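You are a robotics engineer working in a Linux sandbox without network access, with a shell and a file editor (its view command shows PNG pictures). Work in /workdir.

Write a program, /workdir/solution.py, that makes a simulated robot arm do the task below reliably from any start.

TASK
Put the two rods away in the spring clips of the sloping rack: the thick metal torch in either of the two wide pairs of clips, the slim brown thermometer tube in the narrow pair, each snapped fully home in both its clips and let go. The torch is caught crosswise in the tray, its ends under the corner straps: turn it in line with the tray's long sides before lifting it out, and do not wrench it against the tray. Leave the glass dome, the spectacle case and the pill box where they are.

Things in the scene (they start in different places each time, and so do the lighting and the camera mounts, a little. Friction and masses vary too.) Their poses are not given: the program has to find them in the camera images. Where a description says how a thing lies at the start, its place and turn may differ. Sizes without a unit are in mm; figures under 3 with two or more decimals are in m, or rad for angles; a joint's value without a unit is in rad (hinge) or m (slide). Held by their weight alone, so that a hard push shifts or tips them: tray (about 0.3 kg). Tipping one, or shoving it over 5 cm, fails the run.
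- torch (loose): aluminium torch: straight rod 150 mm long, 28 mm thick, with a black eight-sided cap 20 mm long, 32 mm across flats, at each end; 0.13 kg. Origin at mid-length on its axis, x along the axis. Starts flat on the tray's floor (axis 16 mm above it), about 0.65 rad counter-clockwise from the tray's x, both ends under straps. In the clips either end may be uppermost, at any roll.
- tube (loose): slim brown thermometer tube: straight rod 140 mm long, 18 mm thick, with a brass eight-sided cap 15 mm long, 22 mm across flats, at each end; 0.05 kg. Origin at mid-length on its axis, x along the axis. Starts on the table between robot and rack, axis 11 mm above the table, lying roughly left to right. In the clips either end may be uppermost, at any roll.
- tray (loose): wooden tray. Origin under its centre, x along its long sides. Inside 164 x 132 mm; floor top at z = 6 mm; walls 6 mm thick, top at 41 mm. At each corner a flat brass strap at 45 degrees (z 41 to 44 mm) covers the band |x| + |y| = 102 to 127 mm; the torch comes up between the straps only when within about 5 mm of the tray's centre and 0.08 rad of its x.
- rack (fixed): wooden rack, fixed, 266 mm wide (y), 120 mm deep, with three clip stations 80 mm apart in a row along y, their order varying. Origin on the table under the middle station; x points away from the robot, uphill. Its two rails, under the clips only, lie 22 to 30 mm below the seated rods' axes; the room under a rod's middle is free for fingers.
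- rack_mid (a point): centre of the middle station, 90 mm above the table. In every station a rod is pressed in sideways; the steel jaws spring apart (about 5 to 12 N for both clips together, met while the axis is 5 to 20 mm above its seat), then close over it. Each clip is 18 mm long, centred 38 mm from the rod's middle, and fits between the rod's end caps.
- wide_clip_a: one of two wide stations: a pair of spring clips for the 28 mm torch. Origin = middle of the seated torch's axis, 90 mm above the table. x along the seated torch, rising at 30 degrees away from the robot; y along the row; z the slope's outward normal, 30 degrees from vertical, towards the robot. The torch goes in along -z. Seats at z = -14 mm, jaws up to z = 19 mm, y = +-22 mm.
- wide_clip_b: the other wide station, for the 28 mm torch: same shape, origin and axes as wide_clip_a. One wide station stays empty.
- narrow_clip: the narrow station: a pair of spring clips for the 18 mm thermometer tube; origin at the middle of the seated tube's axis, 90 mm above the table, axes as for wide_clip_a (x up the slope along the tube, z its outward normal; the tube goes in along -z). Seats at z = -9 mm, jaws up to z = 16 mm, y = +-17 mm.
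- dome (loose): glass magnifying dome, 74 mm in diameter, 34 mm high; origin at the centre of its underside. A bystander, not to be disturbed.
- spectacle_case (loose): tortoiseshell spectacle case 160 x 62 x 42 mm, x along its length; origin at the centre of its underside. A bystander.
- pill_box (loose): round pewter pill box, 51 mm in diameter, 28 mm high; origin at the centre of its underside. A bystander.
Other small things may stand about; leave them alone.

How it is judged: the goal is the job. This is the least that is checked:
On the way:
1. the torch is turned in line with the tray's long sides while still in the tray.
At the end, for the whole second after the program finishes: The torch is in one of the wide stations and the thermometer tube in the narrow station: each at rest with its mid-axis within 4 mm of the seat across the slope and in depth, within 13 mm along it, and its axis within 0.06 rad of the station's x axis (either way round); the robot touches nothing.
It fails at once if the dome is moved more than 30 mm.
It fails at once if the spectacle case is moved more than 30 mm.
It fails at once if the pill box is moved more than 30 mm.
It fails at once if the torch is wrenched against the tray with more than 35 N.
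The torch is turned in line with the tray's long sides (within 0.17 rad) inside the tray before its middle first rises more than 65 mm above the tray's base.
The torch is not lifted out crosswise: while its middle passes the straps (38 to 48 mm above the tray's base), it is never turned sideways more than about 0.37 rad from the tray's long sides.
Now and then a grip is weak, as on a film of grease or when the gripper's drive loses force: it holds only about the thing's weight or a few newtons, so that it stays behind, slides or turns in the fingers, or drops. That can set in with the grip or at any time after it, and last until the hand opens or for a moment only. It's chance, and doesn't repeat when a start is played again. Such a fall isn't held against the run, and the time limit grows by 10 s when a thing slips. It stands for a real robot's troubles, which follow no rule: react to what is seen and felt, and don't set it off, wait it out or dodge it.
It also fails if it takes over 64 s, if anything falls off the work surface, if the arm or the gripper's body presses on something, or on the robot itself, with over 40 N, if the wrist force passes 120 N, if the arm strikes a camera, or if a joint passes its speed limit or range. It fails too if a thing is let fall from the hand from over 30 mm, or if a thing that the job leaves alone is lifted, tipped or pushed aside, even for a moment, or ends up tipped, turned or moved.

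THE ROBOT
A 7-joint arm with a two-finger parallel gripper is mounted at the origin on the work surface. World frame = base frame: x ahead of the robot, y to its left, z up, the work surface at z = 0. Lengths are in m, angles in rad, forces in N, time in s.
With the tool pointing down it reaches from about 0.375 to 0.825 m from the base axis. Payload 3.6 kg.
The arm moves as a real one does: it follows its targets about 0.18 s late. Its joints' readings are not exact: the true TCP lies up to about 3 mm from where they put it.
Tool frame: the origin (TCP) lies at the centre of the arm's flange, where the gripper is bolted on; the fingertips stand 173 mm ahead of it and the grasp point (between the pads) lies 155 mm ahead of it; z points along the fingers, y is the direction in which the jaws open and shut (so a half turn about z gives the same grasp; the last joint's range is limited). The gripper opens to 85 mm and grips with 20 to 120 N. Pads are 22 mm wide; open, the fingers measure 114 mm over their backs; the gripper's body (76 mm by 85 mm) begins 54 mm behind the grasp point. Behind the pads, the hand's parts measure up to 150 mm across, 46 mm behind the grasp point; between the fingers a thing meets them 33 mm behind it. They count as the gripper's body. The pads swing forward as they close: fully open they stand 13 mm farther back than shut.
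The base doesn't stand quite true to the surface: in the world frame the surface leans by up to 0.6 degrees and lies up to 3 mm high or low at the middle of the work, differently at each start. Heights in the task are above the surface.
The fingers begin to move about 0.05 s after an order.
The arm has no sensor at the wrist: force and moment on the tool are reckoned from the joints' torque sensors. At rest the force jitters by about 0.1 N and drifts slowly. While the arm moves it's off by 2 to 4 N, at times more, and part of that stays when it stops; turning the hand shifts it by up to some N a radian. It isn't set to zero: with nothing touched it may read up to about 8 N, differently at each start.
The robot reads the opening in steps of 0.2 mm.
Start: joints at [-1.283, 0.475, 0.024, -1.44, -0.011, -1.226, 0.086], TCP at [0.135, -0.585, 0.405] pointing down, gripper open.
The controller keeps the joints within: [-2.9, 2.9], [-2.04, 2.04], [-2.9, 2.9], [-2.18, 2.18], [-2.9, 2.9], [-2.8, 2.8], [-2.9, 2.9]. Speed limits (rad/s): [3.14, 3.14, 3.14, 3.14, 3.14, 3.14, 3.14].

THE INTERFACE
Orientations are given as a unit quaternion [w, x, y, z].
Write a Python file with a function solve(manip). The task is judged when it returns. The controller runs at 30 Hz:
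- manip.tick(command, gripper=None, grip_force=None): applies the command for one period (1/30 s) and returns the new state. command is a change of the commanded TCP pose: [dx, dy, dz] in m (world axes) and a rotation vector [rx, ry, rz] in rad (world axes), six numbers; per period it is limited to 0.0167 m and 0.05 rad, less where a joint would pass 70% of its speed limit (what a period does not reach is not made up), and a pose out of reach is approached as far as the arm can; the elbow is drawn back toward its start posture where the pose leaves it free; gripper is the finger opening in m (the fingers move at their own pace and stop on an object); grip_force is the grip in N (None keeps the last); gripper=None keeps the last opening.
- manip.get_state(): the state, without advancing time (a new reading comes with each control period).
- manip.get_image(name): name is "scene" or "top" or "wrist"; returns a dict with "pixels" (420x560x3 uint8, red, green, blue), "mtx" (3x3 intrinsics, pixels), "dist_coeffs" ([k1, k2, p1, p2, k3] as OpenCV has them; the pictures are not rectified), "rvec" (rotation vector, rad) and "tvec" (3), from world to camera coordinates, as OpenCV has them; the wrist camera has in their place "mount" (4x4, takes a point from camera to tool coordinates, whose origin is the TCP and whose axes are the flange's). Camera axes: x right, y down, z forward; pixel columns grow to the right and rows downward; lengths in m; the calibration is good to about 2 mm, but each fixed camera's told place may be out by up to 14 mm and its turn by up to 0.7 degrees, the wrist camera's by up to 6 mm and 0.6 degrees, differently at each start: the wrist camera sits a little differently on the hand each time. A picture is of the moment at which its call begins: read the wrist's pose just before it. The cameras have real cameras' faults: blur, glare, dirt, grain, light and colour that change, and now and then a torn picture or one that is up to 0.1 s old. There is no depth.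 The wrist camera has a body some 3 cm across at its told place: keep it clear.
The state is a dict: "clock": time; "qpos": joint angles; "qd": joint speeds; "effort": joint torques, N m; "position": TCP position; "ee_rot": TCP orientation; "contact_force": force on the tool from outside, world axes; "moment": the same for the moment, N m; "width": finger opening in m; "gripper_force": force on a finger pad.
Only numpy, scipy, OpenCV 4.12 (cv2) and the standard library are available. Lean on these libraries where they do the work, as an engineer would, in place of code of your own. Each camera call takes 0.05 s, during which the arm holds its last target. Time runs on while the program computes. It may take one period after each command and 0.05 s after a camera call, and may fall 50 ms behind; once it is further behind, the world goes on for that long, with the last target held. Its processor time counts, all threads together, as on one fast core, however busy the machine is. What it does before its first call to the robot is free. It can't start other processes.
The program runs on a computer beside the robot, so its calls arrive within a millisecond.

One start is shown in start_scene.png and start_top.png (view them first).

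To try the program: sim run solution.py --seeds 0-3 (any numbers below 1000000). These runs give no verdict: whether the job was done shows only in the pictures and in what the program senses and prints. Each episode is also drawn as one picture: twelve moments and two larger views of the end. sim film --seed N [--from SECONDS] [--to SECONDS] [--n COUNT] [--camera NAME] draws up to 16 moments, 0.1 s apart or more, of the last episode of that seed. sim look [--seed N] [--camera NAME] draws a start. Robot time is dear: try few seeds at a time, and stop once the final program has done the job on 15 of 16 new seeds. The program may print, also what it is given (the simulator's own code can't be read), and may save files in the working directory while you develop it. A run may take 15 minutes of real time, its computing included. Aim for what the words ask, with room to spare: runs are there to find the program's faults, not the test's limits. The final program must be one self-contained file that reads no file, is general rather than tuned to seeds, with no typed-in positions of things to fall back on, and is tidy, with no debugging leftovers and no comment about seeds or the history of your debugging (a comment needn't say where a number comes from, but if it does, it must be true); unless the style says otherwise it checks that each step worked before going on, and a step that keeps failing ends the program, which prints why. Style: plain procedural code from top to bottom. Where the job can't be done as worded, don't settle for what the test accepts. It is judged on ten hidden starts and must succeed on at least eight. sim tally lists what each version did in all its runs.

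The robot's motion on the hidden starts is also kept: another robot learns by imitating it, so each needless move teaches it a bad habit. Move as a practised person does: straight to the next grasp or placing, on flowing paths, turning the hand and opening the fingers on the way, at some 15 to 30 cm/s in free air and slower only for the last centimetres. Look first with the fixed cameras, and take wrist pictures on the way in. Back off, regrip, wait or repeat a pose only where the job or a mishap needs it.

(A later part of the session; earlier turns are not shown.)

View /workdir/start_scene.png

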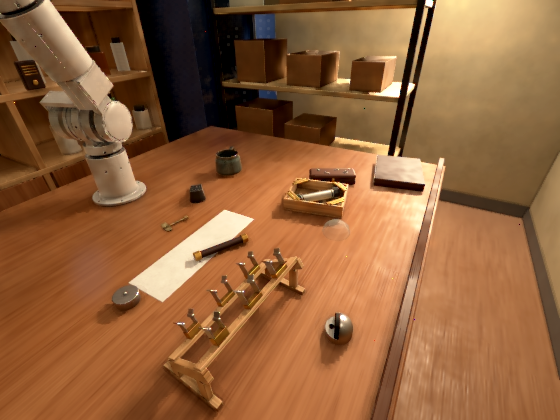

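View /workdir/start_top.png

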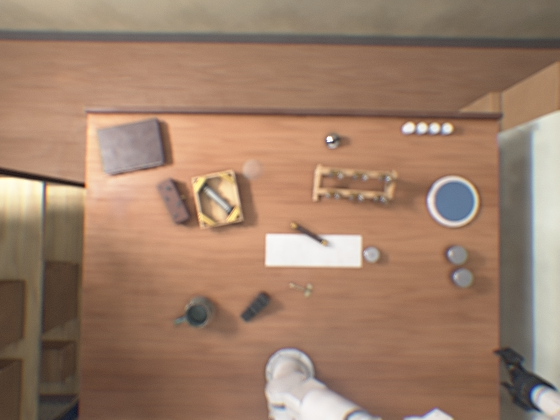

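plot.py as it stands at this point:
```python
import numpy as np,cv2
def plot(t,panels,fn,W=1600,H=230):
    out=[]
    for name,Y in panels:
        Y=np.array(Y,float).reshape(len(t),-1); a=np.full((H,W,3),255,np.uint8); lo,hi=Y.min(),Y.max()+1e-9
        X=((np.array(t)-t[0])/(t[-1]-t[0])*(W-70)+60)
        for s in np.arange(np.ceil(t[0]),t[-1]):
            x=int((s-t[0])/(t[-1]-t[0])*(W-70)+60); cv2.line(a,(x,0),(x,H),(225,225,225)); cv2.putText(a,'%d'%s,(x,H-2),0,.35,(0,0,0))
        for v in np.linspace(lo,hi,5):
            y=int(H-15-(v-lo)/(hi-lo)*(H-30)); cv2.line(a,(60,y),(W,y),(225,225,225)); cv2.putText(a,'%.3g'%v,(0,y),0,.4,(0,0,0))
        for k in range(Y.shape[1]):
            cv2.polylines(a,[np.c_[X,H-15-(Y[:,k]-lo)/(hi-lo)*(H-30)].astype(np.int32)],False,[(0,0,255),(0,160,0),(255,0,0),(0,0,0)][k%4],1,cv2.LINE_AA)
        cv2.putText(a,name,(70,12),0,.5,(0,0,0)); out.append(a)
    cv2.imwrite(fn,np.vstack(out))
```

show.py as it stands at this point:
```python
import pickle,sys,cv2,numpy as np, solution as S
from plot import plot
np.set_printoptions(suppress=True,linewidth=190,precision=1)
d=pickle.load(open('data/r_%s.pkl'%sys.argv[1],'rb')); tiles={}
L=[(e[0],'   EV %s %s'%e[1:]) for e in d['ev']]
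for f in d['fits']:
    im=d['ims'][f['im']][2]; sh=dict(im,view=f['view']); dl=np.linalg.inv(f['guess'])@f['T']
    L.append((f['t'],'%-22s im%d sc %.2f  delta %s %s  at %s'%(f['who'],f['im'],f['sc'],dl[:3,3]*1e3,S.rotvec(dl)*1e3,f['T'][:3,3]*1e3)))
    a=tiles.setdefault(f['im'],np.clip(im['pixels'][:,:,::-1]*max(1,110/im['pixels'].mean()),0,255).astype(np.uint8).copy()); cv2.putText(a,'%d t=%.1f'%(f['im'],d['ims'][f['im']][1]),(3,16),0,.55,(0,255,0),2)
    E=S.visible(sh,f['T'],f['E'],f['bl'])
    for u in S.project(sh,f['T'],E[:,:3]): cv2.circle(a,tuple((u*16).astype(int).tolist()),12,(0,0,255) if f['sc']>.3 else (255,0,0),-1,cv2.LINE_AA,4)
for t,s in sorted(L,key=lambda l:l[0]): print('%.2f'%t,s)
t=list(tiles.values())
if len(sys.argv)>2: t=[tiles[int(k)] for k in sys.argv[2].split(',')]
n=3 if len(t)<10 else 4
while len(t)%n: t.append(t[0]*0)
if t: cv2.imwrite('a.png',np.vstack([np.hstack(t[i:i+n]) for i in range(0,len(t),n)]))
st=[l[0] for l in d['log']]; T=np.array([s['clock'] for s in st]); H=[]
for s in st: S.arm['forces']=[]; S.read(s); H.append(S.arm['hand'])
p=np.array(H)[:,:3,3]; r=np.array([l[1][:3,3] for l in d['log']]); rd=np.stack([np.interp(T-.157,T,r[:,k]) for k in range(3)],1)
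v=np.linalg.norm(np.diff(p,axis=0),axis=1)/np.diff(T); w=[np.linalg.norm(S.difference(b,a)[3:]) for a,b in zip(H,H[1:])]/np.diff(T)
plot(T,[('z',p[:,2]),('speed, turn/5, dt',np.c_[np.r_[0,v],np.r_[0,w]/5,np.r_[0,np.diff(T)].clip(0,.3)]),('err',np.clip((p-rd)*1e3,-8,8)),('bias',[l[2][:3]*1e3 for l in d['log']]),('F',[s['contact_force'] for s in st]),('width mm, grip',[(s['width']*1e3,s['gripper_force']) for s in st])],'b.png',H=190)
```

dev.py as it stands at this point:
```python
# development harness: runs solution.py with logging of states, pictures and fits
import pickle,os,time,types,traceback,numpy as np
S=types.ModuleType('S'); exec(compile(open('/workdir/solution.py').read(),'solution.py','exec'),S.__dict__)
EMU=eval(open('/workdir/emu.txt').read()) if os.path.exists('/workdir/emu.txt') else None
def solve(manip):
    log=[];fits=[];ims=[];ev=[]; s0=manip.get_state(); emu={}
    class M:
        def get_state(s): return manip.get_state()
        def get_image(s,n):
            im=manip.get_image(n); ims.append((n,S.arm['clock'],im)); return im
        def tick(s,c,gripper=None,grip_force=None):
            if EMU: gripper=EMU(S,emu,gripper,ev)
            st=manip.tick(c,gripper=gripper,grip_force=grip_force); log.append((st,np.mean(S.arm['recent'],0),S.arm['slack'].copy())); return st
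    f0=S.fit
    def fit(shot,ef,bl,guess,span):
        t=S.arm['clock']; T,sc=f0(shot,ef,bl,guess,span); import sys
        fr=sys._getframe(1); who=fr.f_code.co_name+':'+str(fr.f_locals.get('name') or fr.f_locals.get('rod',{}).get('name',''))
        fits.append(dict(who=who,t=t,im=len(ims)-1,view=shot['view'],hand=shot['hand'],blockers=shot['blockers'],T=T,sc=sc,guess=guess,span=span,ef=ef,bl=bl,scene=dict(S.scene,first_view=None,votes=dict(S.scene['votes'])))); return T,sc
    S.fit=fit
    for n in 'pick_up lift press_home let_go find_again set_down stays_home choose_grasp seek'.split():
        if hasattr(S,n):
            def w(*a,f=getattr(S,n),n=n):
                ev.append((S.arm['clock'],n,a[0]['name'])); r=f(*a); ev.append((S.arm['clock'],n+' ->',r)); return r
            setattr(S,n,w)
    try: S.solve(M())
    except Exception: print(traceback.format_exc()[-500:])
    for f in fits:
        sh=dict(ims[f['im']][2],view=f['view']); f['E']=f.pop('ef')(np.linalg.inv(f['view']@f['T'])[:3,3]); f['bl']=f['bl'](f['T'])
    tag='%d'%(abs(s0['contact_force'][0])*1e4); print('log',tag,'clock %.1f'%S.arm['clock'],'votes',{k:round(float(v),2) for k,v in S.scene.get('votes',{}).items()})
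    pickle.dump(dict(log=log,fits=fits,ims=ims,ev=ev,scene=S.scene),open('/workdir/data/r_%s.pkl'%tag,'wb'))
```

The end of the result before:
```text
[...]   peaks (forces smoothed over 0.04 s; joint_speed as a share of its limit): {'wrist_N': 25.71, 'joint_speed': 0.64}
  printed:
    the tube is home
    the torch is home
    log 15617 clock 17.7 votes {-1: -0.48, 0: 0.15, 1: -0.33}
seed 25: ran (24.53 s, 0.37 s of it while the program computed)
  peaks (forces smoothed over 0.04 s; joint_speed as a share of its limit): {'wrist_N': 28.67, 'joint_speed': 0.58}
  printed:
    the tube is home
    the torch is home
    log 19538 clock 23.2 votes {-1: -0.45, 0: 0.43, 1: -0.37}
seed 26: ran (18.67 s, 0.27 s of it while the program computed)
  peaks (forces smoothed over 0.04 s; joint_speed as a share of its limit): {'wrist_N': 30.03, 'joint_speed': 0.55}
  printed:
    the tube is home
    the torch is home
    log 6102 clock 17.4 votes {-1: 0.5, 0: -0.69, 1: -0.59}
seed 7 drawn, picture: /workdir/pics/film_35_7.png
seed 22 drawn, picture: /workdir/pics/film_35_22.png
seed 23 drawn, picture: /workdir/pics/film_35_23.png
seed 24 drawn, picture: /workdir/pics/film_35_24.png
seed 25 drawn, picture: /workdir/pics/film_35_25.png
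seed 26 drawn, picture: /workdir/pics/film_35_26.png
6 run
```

```bash
cd /workdir; sed -i "s/tag='%d'%(abs(s0\['contact_force'\]\[0\])\*1e4)/tag='%d'%(np.abs(s0['contact_force']).sum()*1e4)/" dev.py
cat > ends.py <<'E'
import sys,glob,cv2,numpy as np
t=[]
for s in sys.argv[2].split(','):
    a=cv2.imread('pics/film_%s_%s.png'%(sys.argv[1],s)); w=cv2.resize(a[675:,:600],(400,300)); top=cv2.resize(a[675+110:675+340,600+130:600+440],(404,300),interpolation=2); cv2.putText(w,s,(5,50),0,1,(0,255,0),2); t.append(np.hstack([w,top]))
while len(t)%2: t.append(t[0]*0)
cv2.imwrite('v.png',np.vstack([np.hstack(t[i:i+2]) for i in range(0,len(t),2)]))
E
cat > multi.py <<'E'
import pickle,sys,cv2,numpy as np, solution as S
from plot import plot
out=[]
for tag in sys.argv[1:]:
    d=pickle.load(open('data/r_%s.pkl'%tag,'rb')); st=[l[0] for l in d['log']]; T=np.array([s['clock'] for s in st]); H=[]
    for s in st: S.arm['forces']=[]; S.read(s); H.append(S.arm['hand'])
    p=np.array(H)[:,:3,3]; r=np.array([l[1][:3,3] for l in d['log']]); rd=np.stack([np.interp(T-.175,T,r[:,k]) for k in range(3)],1)
    v=np.r_[0,np.linalg.norm(np.diff(p,axis=0),axis=1)/np.diff(T)]; w=np.r_[0,[np.linalg.norm(S.difference(b,a)[3:]) for a,b in zip(H,H[1:])]/np.diff(T)]
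    F=np.array([s['contact_force'] for s in st]); qd=np.abs([s['qd'] for s in st]); i=np.unravel_index(qd.argmax(),qd.shape); print(tag,'max qd %.2f joint %d t %.1f'%(qd.max(),i[1]+1,T[i[0]]),'pics',len(d['ims']))
    plot(T,[(tag+' speed, turn/5, z, grip/200',np.c_[v,w/5,p[:,2],[s['gripper_force']/200 for s in st]]),('err xyz, |F|/3',np.c_[np.clip((p-rd)*1e3,-8,8),np.linalg.norm(F-np.median(F,0),axis=1)/3])],'b.png',H=150); out.append(cv2.imread('b.png'))
cv2.imwrite('b.png',np.vstack(out))
E
python3 ends.py 35 7,22,23,24,25,26; python3 multi.py 415 14856 15617 19538 6102; python3 show.py 19538 | awk '$1<11'; python3 multi.py 415 14856 15617 19538 6102 >/dev/null
```

View /workdir/v.png

View /workdir/b.png

```text
415 max qd 1.20 joint 7 t 14.0 pics 14
14856 max qd 1.70 joint 7 t 6.3 pics 16
15617 max qd 1.96 joint 7 t 6.2 pics 16
19538 max qd 1.83 joint 7 t 3.5 pics 18
6102 max qd 1.73 joint 7 t 6.4 pics 14
0.00 refit:rack             im1 sc 0.64  delta [ 4.1 -1.6 -5.3] [-3.   1.6  7.6]  at [560.1 -63.6  84.7]
0.33    EV pick_up tube
0.33    EV choose_grasp tube
0.33    EV choose_grasp -> True
0.33 calibrate_wrist:       im2 sc 0.86  delta [-2.8  4.4  0.6] [ 0.1 -0.1  0.5]  at [ 138.5 -580.   248.7]
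2.84 fit_rod:tube           im3 sc 0.57  delta [ 2.5 14.7  0. ] [  0.    0.2 -50.4]  at [482.  -16.9  11. ]
2.92 refit:rack             im3 sc 0.59  delta [-8.2  0.4  3. ] [ 1.7  1.8 29.2]  at [561.8 -56.4  93. ]
2.96 look_for_neighbours:tube im3 sc 0.34  delta [-16.1  50.3   0. ] [ 0. -0.  0.]  at [465.9  33.4  28. ]
2.99    EV choose_grasp tube
2.99    EV choose_grasp -> True
3.63 fit_rod:tube           im4 sc 0.69  delta [ 1.  -3.6  0. ] [-0.  -0.2  9.1]  at [479.3 -19.4  11. ]
3.72 fit_rod:tube           im5 sc 0.76  delta [ 0.7 -0.5  1.6] [ 0.   0.  -3.4]  at [479.1 -20.2  12.7]
4.90    EV pick_up -> True
4.90    EV lift tube
4.90    EV lift -> True
4.90    EV press_home tube
4.90    EV press_home -> False
4.90    EV set_down tube
7.37    EV set_down -> None
7.37    EV let_go tube
7.60    EV let_go -> None
7.60    EV find_again tube
8.93    EV seek tube
8.93 fit_rod:tube           im6 sc 0.80  delta [-1.4  3.1  2.3] [-0.1  8.   3.9]  at [ 444.8 -257.4   13.3]
9.02 fit_rod:tube           im6 sc 0.80  delta [ 0.  -0.   0.4] [ 0.  -5.5 -0. ]  at [ 444.8 -257.5   13.8]
9.05    EV seek -> True
9.05    EV find_again -> None
9.05    EV pick_up tube
9.05    EV choose_grasp tube
9.05    EV choose_grasp -> True
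9.05 fit_rod:tube           im7 sc 0.80  delta [ 0.2 -0.   0.4] [ 0.   0.2 -0.9]  at [ 444.9 -257.6   14.1]
9.13 look_for_neighbours:tube im7 sc 0.63  delta [-44.8 -43.3   2.9] [0. 0. 0.]  at [ 400.1 -300.9   30.9]
9.17    EV choose_grasp tube
9.17    EV choose_grasp -> True
9.53 fit_rod:tube           im8 sc 0.78  delta [-0.  -0.  -0.1] [ 0.   0.  -0.5]  at [ 444.8 -257.6   14. ]
10.75    EV pick_up -> True
10.75    EV lift tube
10.75    EV lift -> True
10.75    EV press_home tube
```

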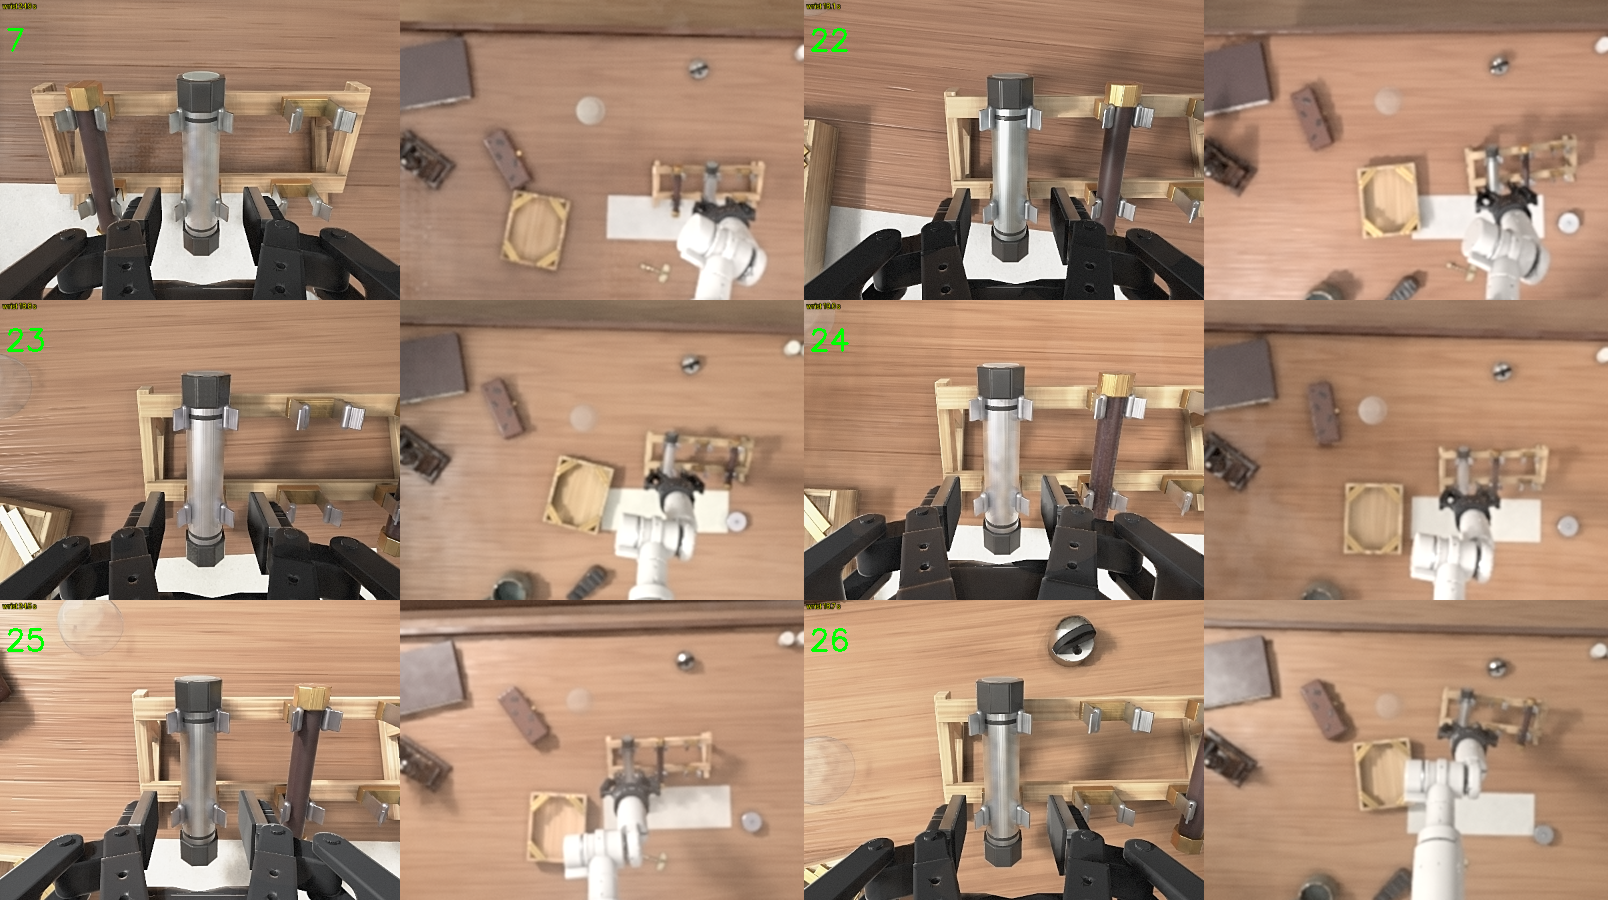

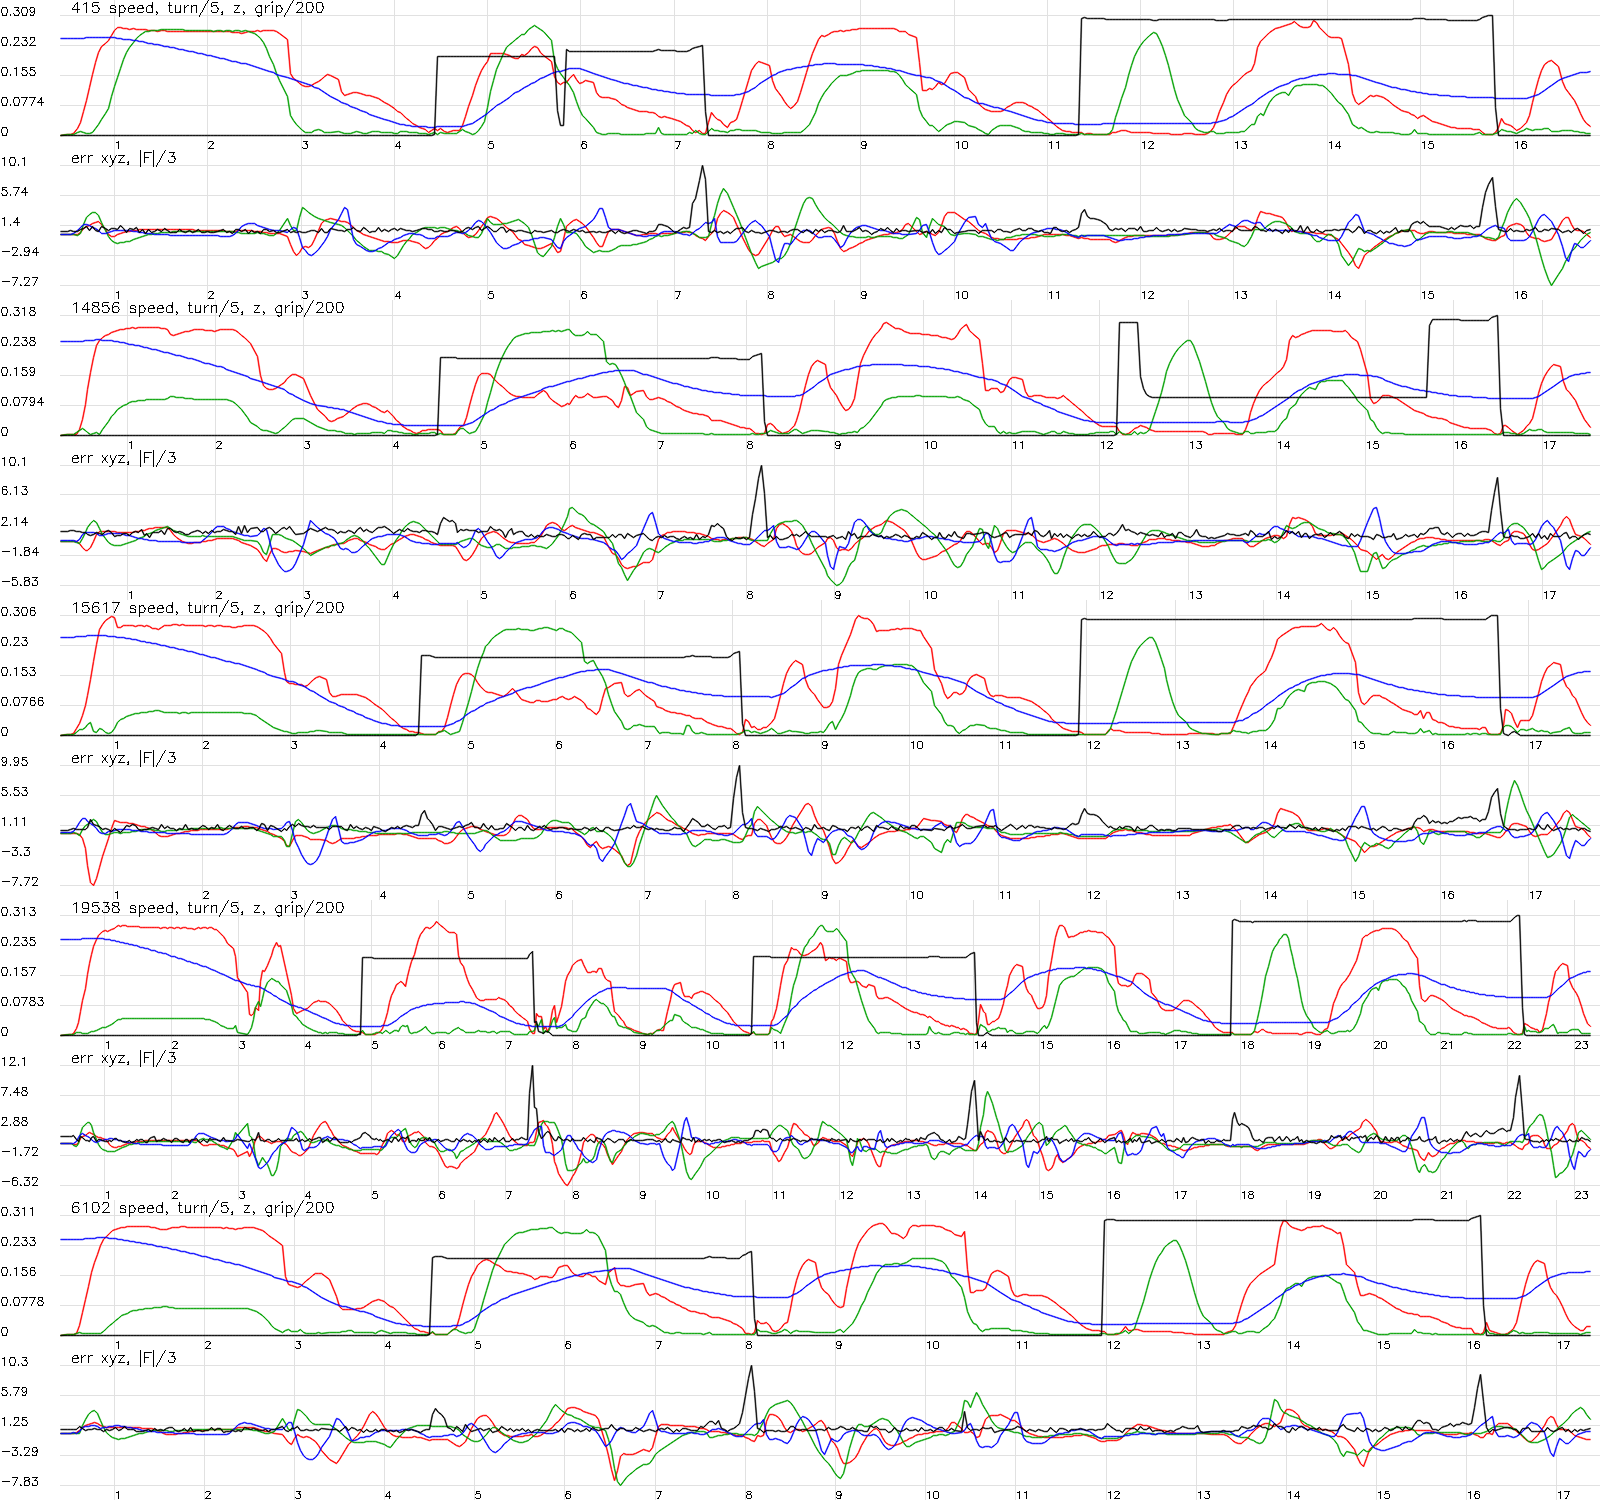

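```bash
cd /workdir && wc -l solution.py && sed -n 1,420p solution.py
```

```bash
cd /workdir && sed -n 420,800p solution.py
```

```bash
cd /workdir && sed -n 800,1250p solution.py
```

```bash
cd /workdir && cat dev.py ed.py show.py multi.py ends.py; ls; sim tally
```

```text
1165 solution.py
"""Put the thermometer tube and the torch away in the spring clips of the sloping rack.

The top camera tells roughly where things are. On the way in, edge models of the things are
fitted to wrist pictures, the wrist camera having first been calibrated on the open fingers.

Poses are 4x4 matrices. The "hand" frame has its origin at the grasp point, x towards the wrist
camera, y across the jaws and z back along the fingers, so that it is upright when the fingers
point down. Shapes are written in mm; everything else is in m, rad, N and s.
"""
import itertools

import cv2
import numpy as np
from numpy.linalg import inv, norm
from scipy.spatial.transform import Rotation

cv2.setNumThreads(1)

MM = 0.001
TICK = 1 / 30
DELAY, LAG = 0.12, 0.07     # the arm follows its targets after a dead time, with a first-order lag
SLACK_STEP = np.array([0.3, 0.3, 0.6, 1, 1, 1]) * 0.001     # faster corrections rattle the joints' play
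FAST, CREEP, TURN_RATE = 0.28, 0.04, 1.35
ATTEMPTS = 5                # per rod
NEEDED = {"tray": 0.22, "rack": 0.35, "rod": 0.41}          # least share of a model's edges to be found
LEAST_REACH = 0.425         # shoulder to wrist, with the elbow nearly at its limit


class Failure(Exception):
    """A step cannot be done or keeps failing."""


# ---------------------------------------------------------------------------- poses

def pose(xyz=(0, 0, 0), rotvec=(0, 0, 0)):
    T = np.eye(4)
    T[:3, :3] = cv2.Rodrigues(np.array(rotvec, float))[0]
    T[:3, 3] = xyz
    return T


def up(height):
    return pose((0, 0, height))


def apply(T, points):
    return points @ T[:3, :3].T + T[:3, 3]


def rotvec(T):
    return Rotation.from_matrix(T[:3, :3]).as_rotvec()


def difference(A, B):
    """The shift and turn, in world axes, that take pose B to pose A."""
    return np.r_[A[:3, 3] - B[:3, 3], rotvec(A @ inv(B))]


def moved(T, change):
    """Pose T shifted, and turned about its own origin, in world axes."""
    result = pose(rotvec=change[3:]) @ T
    result[:3, 3] = T[:3, 3] + change[:3]
    return result


def heading(T):
    return np.arctan2(T[1, 0], T[0, 0])


HALF_TURN = pose(rotvec=(0, 0, np.pi))
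TOOL_TO_HAND = pose((0, 0, 0.155), (np.pi, 0, 0))
SLOPE = pose(rotvec=(0, -np.pi / 6, 0))
CORNERS = np.array(list(itertools.product((-1., 1.), repeat=3)))


# ---------------------------------------------------------------------------- shapes

def box(x, y, z, frame=np.eye(4)):
    """A box from its extents in mm, as the matrix that maps the cube [-1, 1]^3 onto it."""
    low, high = np.sort([x, y, z], axis=1).T * MM
    return frame @ pose((low + high) / 2) @ np.diag([*(high - low) / 2, 1])


def bar(x, start, end, thickness, frame=np.eye(4)):
    """A box whose length runs between two (y, z) points."""
    dy, dz = np.subtract(end, start)
    along = frame @ pose((0, start[0] * MM, start[1] * MM), (np.arctan2(dz, dy), 0, 0))
    return box(x, (0, np.hypot(dy, dz)), (-thickness / 2, thickness / 2), along)


def placed(T, boxes):
    return list(T @ np.array(boxes))


def line(start, end, spacing, contrast=(0, 0, 0)):
    """Edge samples: rows of point, tangent and the colour step expected across it (0: any)."""
    length = norm(end - start)
    count = max(1, round(length / spacing))
    points = start + np.outer((np.arange(count) + 0.5) / count, end - start)
    return np.c_[points, np.tile([*(end - start) / length, *contrast], (count, 1))]


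def box_edges(boxes, spacing=0.006):
    pairs = [(a, b) for a, b in itertools.combinations(range(8), 2) if a ^ b in (1, 2, 4)]
    corners = [apply(B, CORNERS) for B in boxes]
    return np.vstack([line(c[a], c[b], spacing) for c in corners for a, b in pairs
                      if norm(c[a] - c[b]) > 0.004])


def station_frame(k):
    """Station k (-1, 0, 1 from right to left) seen from the rack's pose: level, at rack_mid."""
    return SLOPE @ pose((0, 0.08 * k, 0))


def clip_boxes(k, narrow):
    """The two seats of a station, then the stems and flared lips of its jaws."""
    r, waist, top = (9, 6.5, 14.5) if narrow else (14, 9.8, 17)
    frames = [station_frame(k) @ pose((x, 0, 0)) for x in (-0.038, 0.038)]
    boxes = [box((-7, 7), (-r - 3, r + 3), (-22, -r), F) for F in frames]
    for F, s in itertools.product(frames, (-1, 1)):
        boxes += [box((-7, 7), (s * (r + 1.3), s * (r + 2.3)), (-r, waist), F),
                  bar((-7, 7), (s * (r - 2.7), waist), (s * (r + 7.4), top), 0.8, F)]
    return boxes


def tray_boxes():
    """The floor, the four walls, then the straps, each made of two strips."""
    boxes = [box((-88, 88), (-72, 72), (0, 6))]
    for s in (-1, 1):
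        boxes += [box((-88, 88), (s * 66, s * 72), (0, 41)), box((s * 82, s * 88), (-72, 72), (0, 41))]
    for s, t in itertools.product((-1, 1), repeat=2):
        corner = pose((s * 0.008, -t * 0.008, 0), (0, 0, np.arctan2(t, s)))
        boxes += [box((72, 81), (-38.3, 38.3), (41, 44), corner),
                  box((81, 90), (-29.2, 29.2), (41, 44), corner)]
    return boxes


def tray_edges():
    """The rim, which is lighter than what is beside it, and the straps, which are yellower."""
    loops = [(np.array([(88, 72), (-88, 72), (-88, -72), (88, -72)]), 41, (1, 0, 0.5)),
             (np.array([(82, 66), (-82, 66), (-82, -66), (82, -66)]), 41, (-1, 0, -0.5))]
    strap = np.array([(72, -38.3), (81, -38.3), (81, -29.2), (90, -29.2), (90, 29.2), (81, 29.2), (81, 38.3), (72, 38.3)])
    for s, t in itertools.product((-1, 1), repeat=2):
        loops.append((strap @ np.array([[s, t], [-t, s]]) / np.sqrt(2) + (8 * s, -8 * t), 44, (0.3, 0, 1)))
    return np.vstack([line(np.r_[a, z] * MM, np.r_[b, z] * MM, 0.003, contrast)
                      for corners, z, contrast in loops for a, b in zip(corners, np.roll(corners, -1, axis=0))])


def rod_boxes(rod):
    """The body, then the two caps."""
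    r, cap, half = (rod[key] / MM for key in ("radius", "cap", "half"))
    return [box((-55, 55), (-r, r), (-r, r))] + [
        box((s * 55, s * half), (-cap, cap), (-cap, cap)) for s in (-1, 1)]


def tip_height(opening):
    """Where the fingertips are on the hand's z axis: they swing back as the fingers open."""
    return 0.039 - np.sqrt(0.057 ** 2 - (opening / 2 - 0.0048) ** 2)


def hand_boxes(opening):
    """The gripper's body, the camera, and each finger's pad, back, knuckle and outer link."""
    h, tip = opening / MM / 2, tip_height(opening) / MM
    boxes = [box((-38, 38), (-43, 43), (54, 155)), box((52, 88), (-22, 16), (108, 150))]
    for s in (-1, 1):
        boxes += [box((-11, 11), (s * h, s * (h + 7.5)), (tip, tip + 38)),
                  box((-11, 11), (s * h, s * (h + 14)), (tip + 8, tip + 38)),
                  box((-14, 14), (s * h, s * (h + 27)), (tip + 38, tip + 52)),
                  bar((-19.5, 19.5), (s * (h + 7.5), tip + 44), (s * 13, 83), 12),
                  bar((-11, 11), (s * (h + 25), tip + 48), (s * 61, tip + 100), 13)]
    return boxes


def prism_edges(x0, x1, radius, sides, eye, outline, near_rings, far_rings=()):
    """Edge samples of a prism along x as seen from `eye`: its two outlines, with the colour step
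    `outline` going outwards, and the near or far halves of rings (x, colour step going along x)."""
    angles = np.arange(sides + 1) * 2 * np.pi / sides
    facing = np.sin(angles) * eye[1] + np.cos(angles) * eye[2] > radius
    half = np.pi / sides
    ring = np.c_[0 * angles, np.sin(angles - half), np.cos(angles - half)] * radius / np.cos(half)
    samples = [np.zeros((0, 12))]
    for k in np.flatnonzero(facing[1:] != facing[:-1]) + 1:
        edges = line(ring[k] + (x0, 0, 0), ring[k] + (x1, 0, 0), 0.004, outline)
        samples.append(np.c_[edges, np.tile(ring[k], (len(edges), 1))])
    per_facet = 48 // sides
    for rings, facets in ((near_rings, facing), (far_rings, ~facing)):
        k = np.repeat(np.flatnonzero(facets[:-1]), per_facet)
        facet = ring[k + 1] - ring[k]
        points = ring[k] + facet * (np.arange(len(k))[:, None] % per_facet + 0.5) / per_facet
        samples += [np.c_[points + (x, 0, 0), facet / norm(ring[1] - ring[0]),
                          np.tile([*contrast, 1, 0, 0], (len(k), 1))] for x, contrast in rings]
    samples = np.vstack(samples)
    backwards = (np.cross(samples[:, 3:6], samples[:, :3] - eye) * samples[:, 9:]).sum(axis=1) < 0
    samples[backwards, 3:6] *= -1
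    return samples[:, :9]


def rod_edges(rod, eye):
    joint, rim = np.array(rod["body_to_cap"]), np.array(rod["cap_to_outside"])
    body_rings, caps = [], []
    for s in (-1, 1):
        end, face_shows = s * rod["half"], s * eye[0] > rod["half"] + 0.01
        near = [(end, 0 * rim if face_shows else s * rim)]
        far = near[:] if face_shows else []
        (body_rings if s * eye[0] < 0.055 else near).append((s * 0.055, s * joint))
        body_rings += [(s * x, s * sign * joint) for x, sign in rod["bands"]]
        caps.append(prism_edges(s * 0.055, end, rod["cap"], 8, eye, rim, near, far))
    body = prism_edges(-0.055, 0.055, rod["radius"] - rod["sheen"], 48, eye, rod["body_to_outside"], body_rings)
    return np.vstack([body, *caps])


def finger_edges():
    """The dark outline of the fully open fingers, in the hand frame."""
    samples = []
    for start, end in [((8, 43, -4.5), (-8, 43, -4.5)), ((-11, 43, 0), (-11, 43, 13)),
                       ((11, 44.4, 25), (11, 44.4, -1)), ((19.5, 27.8, 58.3), (19.5, 22.3, 65.1))]:
        start, end = np.array([start, end]) * MM
        spacing = norm(end - start) / 12
        samples += [line(start, end, spacing, (1, 0.5, 0.5)),
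                    line(end * (1, -1, 1), start * (1, -1, 1), spacing, (1, 0.5, 0.5))]
    return np.vstack(samples)


# Colour steps are in (lightness, redness, yellowness); the tints of the top view are in
# (lightness, yellowness), against the table. Sheen on its flanks makes a rod look thinner.
WOOD, SEAT, BRASS, STEEL = (0.3, 0.06), (0.05, 0.15), (0.2, 0.25), (-0.15, -0.15)
BLACK, ALUMINIUM = (-0.5, -0.1), (0.4, -0.15)
TUBE = dict(name="tube", half=0.070, radius=0.009, cap=0.011, grip=40, tip_gap=0.003, sheen=0.0004, bands=[],
            tints=[BLACK, (0.05, 0.3), (0.05, 0.3)],
            body_to_outside=(1, 0.3, 0.5), body_to_cap=(0.5, 0, 1), cap_to_outside=(0, 0, -1))
TORCH = dict(name="torch", half=0.075, radius=0.014, cap=0.016, grip=60, tip_gap=0.0065, sheen=0,
             bands=[(0.047, 1), (0.050, -1)], tints=[ALUMINIUM, BLACK, BLACK],
             body_to_outside=(0, 0, 0), body_to_cap=(-1, 0, 0), cap_to_outside=(1, 0, 0.5))
TORCH_IN_TRAY = pose((0, 0, 0.022), (0, 0, 0.65))
STATIONS = (-1, 0, 1)
FRAME_BOXES = [B for s in (-1, 1) for B in (
    box((s * 29.5, s * 46.5), (-130.4, 130.4), (-30, -22), SLOPE),
    box((-46, 49), (s * 124, s * 134), (-49.5, -30), SLOPE),
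    box((-50, 70), (s * 122, s * 134), (-90, -81)))]
CLIP_EDGES = {(k, narrow): box_edges(clip_boxes(k, narrow))
              for k in STATIONS for narrow in (False, True)}
RACK_BOXES = {narrow: FRAME_BOXES + [B for k in STATIONS for B in clip_boxes(k, k == narrow)]
              for narrow in (*STATIONS, None)}
RACK_EDGES = {narrow: box_edges(boxes) for narrow, boxes in RACK_BOXES.items()}
TRAY_BOXES = tray_boxes()
TRAY_EDGES = tray_edges()
FINGER_EDGES = finger_edges()
PALM = box((-38, 38), (-43, 43), (90, 155))
PILL_BOX_RIM = np.array([(0.0255 * np.cos(a), 0.0255 * np.sin(a), 0, -np.sin(a), np.cos(a), 0, 0, 0, 0)
                         for a in np.arange(0, 2 * np.pi, 0.1)])

arm = {}        # the robot, its last reading and the path it is following
scene = {}      # poses of the things by name, and what else is known about them


# ---------------------------------------------------------------------------- moving the arm

def read(state):
    tool = np.eye(4)
    tool[:3, :3] = Rotation.from_quat(np.roll(state["ee_rot"], -1)).as_matrix()
    tool[:3, 3] = state["position"]
    arm.update(hand=tool @ TOOL_TO_HAND, width=state["width"], clock=state["clock"])
    arm["forces"] = arm["forces"][-2:] + [state["contact_force"]]


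def force():
    return np.mean(arm["forces"], axis=0)


def connect(manip):
    arm.update(manip=manip, forces=[], path=[], slack=np.zeros(6), opening=None, grip=None, held=None)
    read(manip.get_state())
    arm.update(recent=[arm["hand"]] * 7, sent=[(-np.inf, arm["hand"])])


def step():
    """One control period. A running mean rounds the path's starts, stops and corners. The slack
    that joint friction leaves between the arm and its past commands is added to the new one."""
    arm["recent"] = arm["recent"][1:] + [arm["path"].pop(0) if arm["path"] else arm["recent"][-1]]
    mean = np.mean(arm["recent"], axis=0)
    times, sent = zip(*arm["sent"])
    reached = 1 - np.exp(-(arm["clock"] - DELAY - np.array(times[1:])).clip(0) / LAG)
    due = np.average(sent, axis=0, weights=-np.diff(np.r_[1, reached, 0]))
    arm["slack"] += np.clip(0.25 * (difference(due, arm["hand"]) - arm["slack"]), -SLACK_STEP, SLACK_STEP)
    target = moved(pose(mean[:3, 3], rotvec(mean)), arm["slack"])
    flange = sent[-1] @ inv(TOOL_TO_HAND)
    command = difference(target @ inv(TOOL_TO_HAND), flange)
    command /= max(1, norm(command[:3]) / 0.0165, norm(command[3:]) / 0.0495)
    arm["sent"] = arm["sent"][-18:] + [(arm["manip"].get_state()["clock"], moved(flange, command) @ TOOL_TO_HAND)]
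    read(arm["manip"].tick(command, gripper=arm["opening"], grip_force=arm["grip"]))


def wait(seconds, until=lambda: False):
    """Carry on along the path for a while; tells whether the condition came true."""
    for _ in range(round(seconds / TICK)):
        if until():
            return True
        step()
    return until()


def path_end():
    return (arm["recent"] + arm["path"])[-1]


def distance_to(goal):
    return norm(goal[:3, 3] - arm["hand"][:3, 3])


def follow(until=lambda: False):
    """Carry on until the arm has come to the path's end, or until the condition comes true."""
    wait(len(arm["path"]) * TICK + 0.8, lambda: arrived() or until())


def arrived():
    error = difference(path_end(), arm["hand"])
    return not arm["path"] and norm(error / (0.0025, 0.0025, 0.001, 0.02, 0.02, 0.02)) < 1


def halt():
    arm["path"] = []
    arm["recent"] = [arm["hand"]] * len(arm["recent"])


def follow_gently(limit, rest):
    """Finish the path, but stop if the force gets further than the limit from its value at rest;
    tells whether it did."""
    follow(lambda: norm(force() - rest) > limit)
    touched = norm(force() - rest) > limit
    if touched:
        halt()
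    return touched


def reach(hand):
    """Distance from the arm's shoulder to its wrist."""
    return norm(apply(hand, np.array([0, 0, 0.298])) - (0, 0, 0.248))


def curve(start, goal, leave=(0, 0, 0), arrive=(0, 0, 0)):
    """Poses along a Bezier curve with the given handles. The hand turns between the handles, never
    through the back, where its last joint ends; poses too near the base are pushed outwards."""
    u = np.linspace(0, 1, 17)[:, None]
    a, b = start[:3, 3], goal[:3, 3]
    points = (1 - u) ** 3 * a + 3 * u * (1 - u) ** 2 * (a + leave) + 3 * u ** 2 * (1 - u) * (b + arrive) + u ** 3 * b
    along = np.r_[0, np.cumsum(norm(np.diff(points, axis=0), axis=1) + 1e-9)]
    turned = np.interp(along / along[-1], (0.12 * any(leave), 1 - 0.12 * any(arrive)), (0, 1))
    yaw = heading(goal) - heading(start)
    tilt = rotvec(inv(pose(rotvec=(0, 0, yaw)) @ start) @ goal)
    poses = [moved(start, np.r_[p - a, 0, 0, share * yaw]) @ pose(rotvec=share * tilt)
             for p, share in zip(points, turned)]
    for T in poses[1:-1]:
        T[:2, 3] *= 1 + 1.2 * max(0, LEAST_REACH - reach(T)) / norm(T[:2, 3])
    return poses


def queue(poses, speed, end_speed):
    """Add poses to the path, one per period, slowing down towards the last."""
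    changes = np.array([difference(B, A) for A, B in zip(poses, poses[1:])])
    lengths = norm(changes[:, :3], axis=1)
    left = np.cumsum(lengths[::-1])[::-1] - lengths / 2
    times = np.r_[0, np.cumsum(np.maximum(lengths / np.minimum(speed, end_speed + 3 * left),
                                          norm(changes[:, 3:], axis=1) / TURN_RATE) + 1e-9)]
    ticks = np.linspace(0, times[-1], int(times[-1] / TICK) + 2)[1:]
    for place in np.interp(ticks, times, np.arange(len(poses))):
        k = min(int(place), len(changes) - 1)
        arm["path"].append(moved(poses[k], (place - k) * changes[k]))


def go_straight(goal, speed, end_speed=FAST):
    start = path_end()
    queue([moved(start, u * difference(goal, start)) for u in np.linspace(0, 1, 7)], speed, end_speed)


def obstacles(without):
    """Points on everything that the hand, or the rod in it, must keep clear of."""
    points = [apply(scene["rack"], RACK_EDGES[scene["narrow"]][::2, :3]),
              apply(scene["tray"], TRAY_EDGES[::3, :3]), scene["pill_box"]]
    points += [apply(scene[rod["name"]], rod_edges(rod, np.array([0, 0, 1]))[::3, :3])
               for rod in (TUBE, TORCH) if rod is not without]
    return np.vstack(points)


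def clearance(hands, boxes, points, too_little=0):
    """The least distance, up to 20 mm, from the points to the hand-frame boxes at any of the poses."""
    boxes = np.array(boxes)
    half = norm(boxes[:, :3, :3], axis=1)[:, None]
    to_box = inv(boxes)
    least = 0.02
    for hand in hands:
        near = apply(inv(hand), points)
        near = near[(np.abs(near) < (0.12, 0.1, 0.17)).all(axis=1)]
        local = near @ to_box[:, :3, :3].transpose(0, 2, 1) + to_box[:, None, :3, 3]
        least = norm(np.maximum(np.abs(local) - 1, 0) * half, axis=2).min(initial=least)
        if least <= too_little:
            break
    return least


def moving_boxes(rod):
    """The hand, and the rod if it is held, in the hand frame."""
    boxes = hand_boxes(max(arm["width"], arm["opening"] or 0))
    return boxes if arm["held"] is None else boxes + placed(arm["held"], rod_boxes(rod))


def go_round(goal, rod, arrive, leave=(0, 0, 0)):
    """Queue the flattest curve to the goal that clears the scene, on an errand with `rod`."""
    start, points, boxes = path_end(), obstacles(without=rod), moving_boxes(rod)
    wanted = min(0.012, clearance([start, goal], boxes, points) - 0.001)
    best = (-1, None)
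    for rise in (0, 0.03, 0.06, 0.1, 0.15):
        poses = curve(start, goal, np.add(leave, (0, 0, rise)), np.add(arrive, (0, 0, rise / 2)))
        best = max(best, (clearance(poses[1:-1], boxes, points), poses), key=lambda b: b[0])
        if best[0] >= wanted:
            break
    queue(best[1], FAST, 0.07)


def set_fingers(opening, grip=None):
    """Open or close the fingers and wait until they have stopped."""
```

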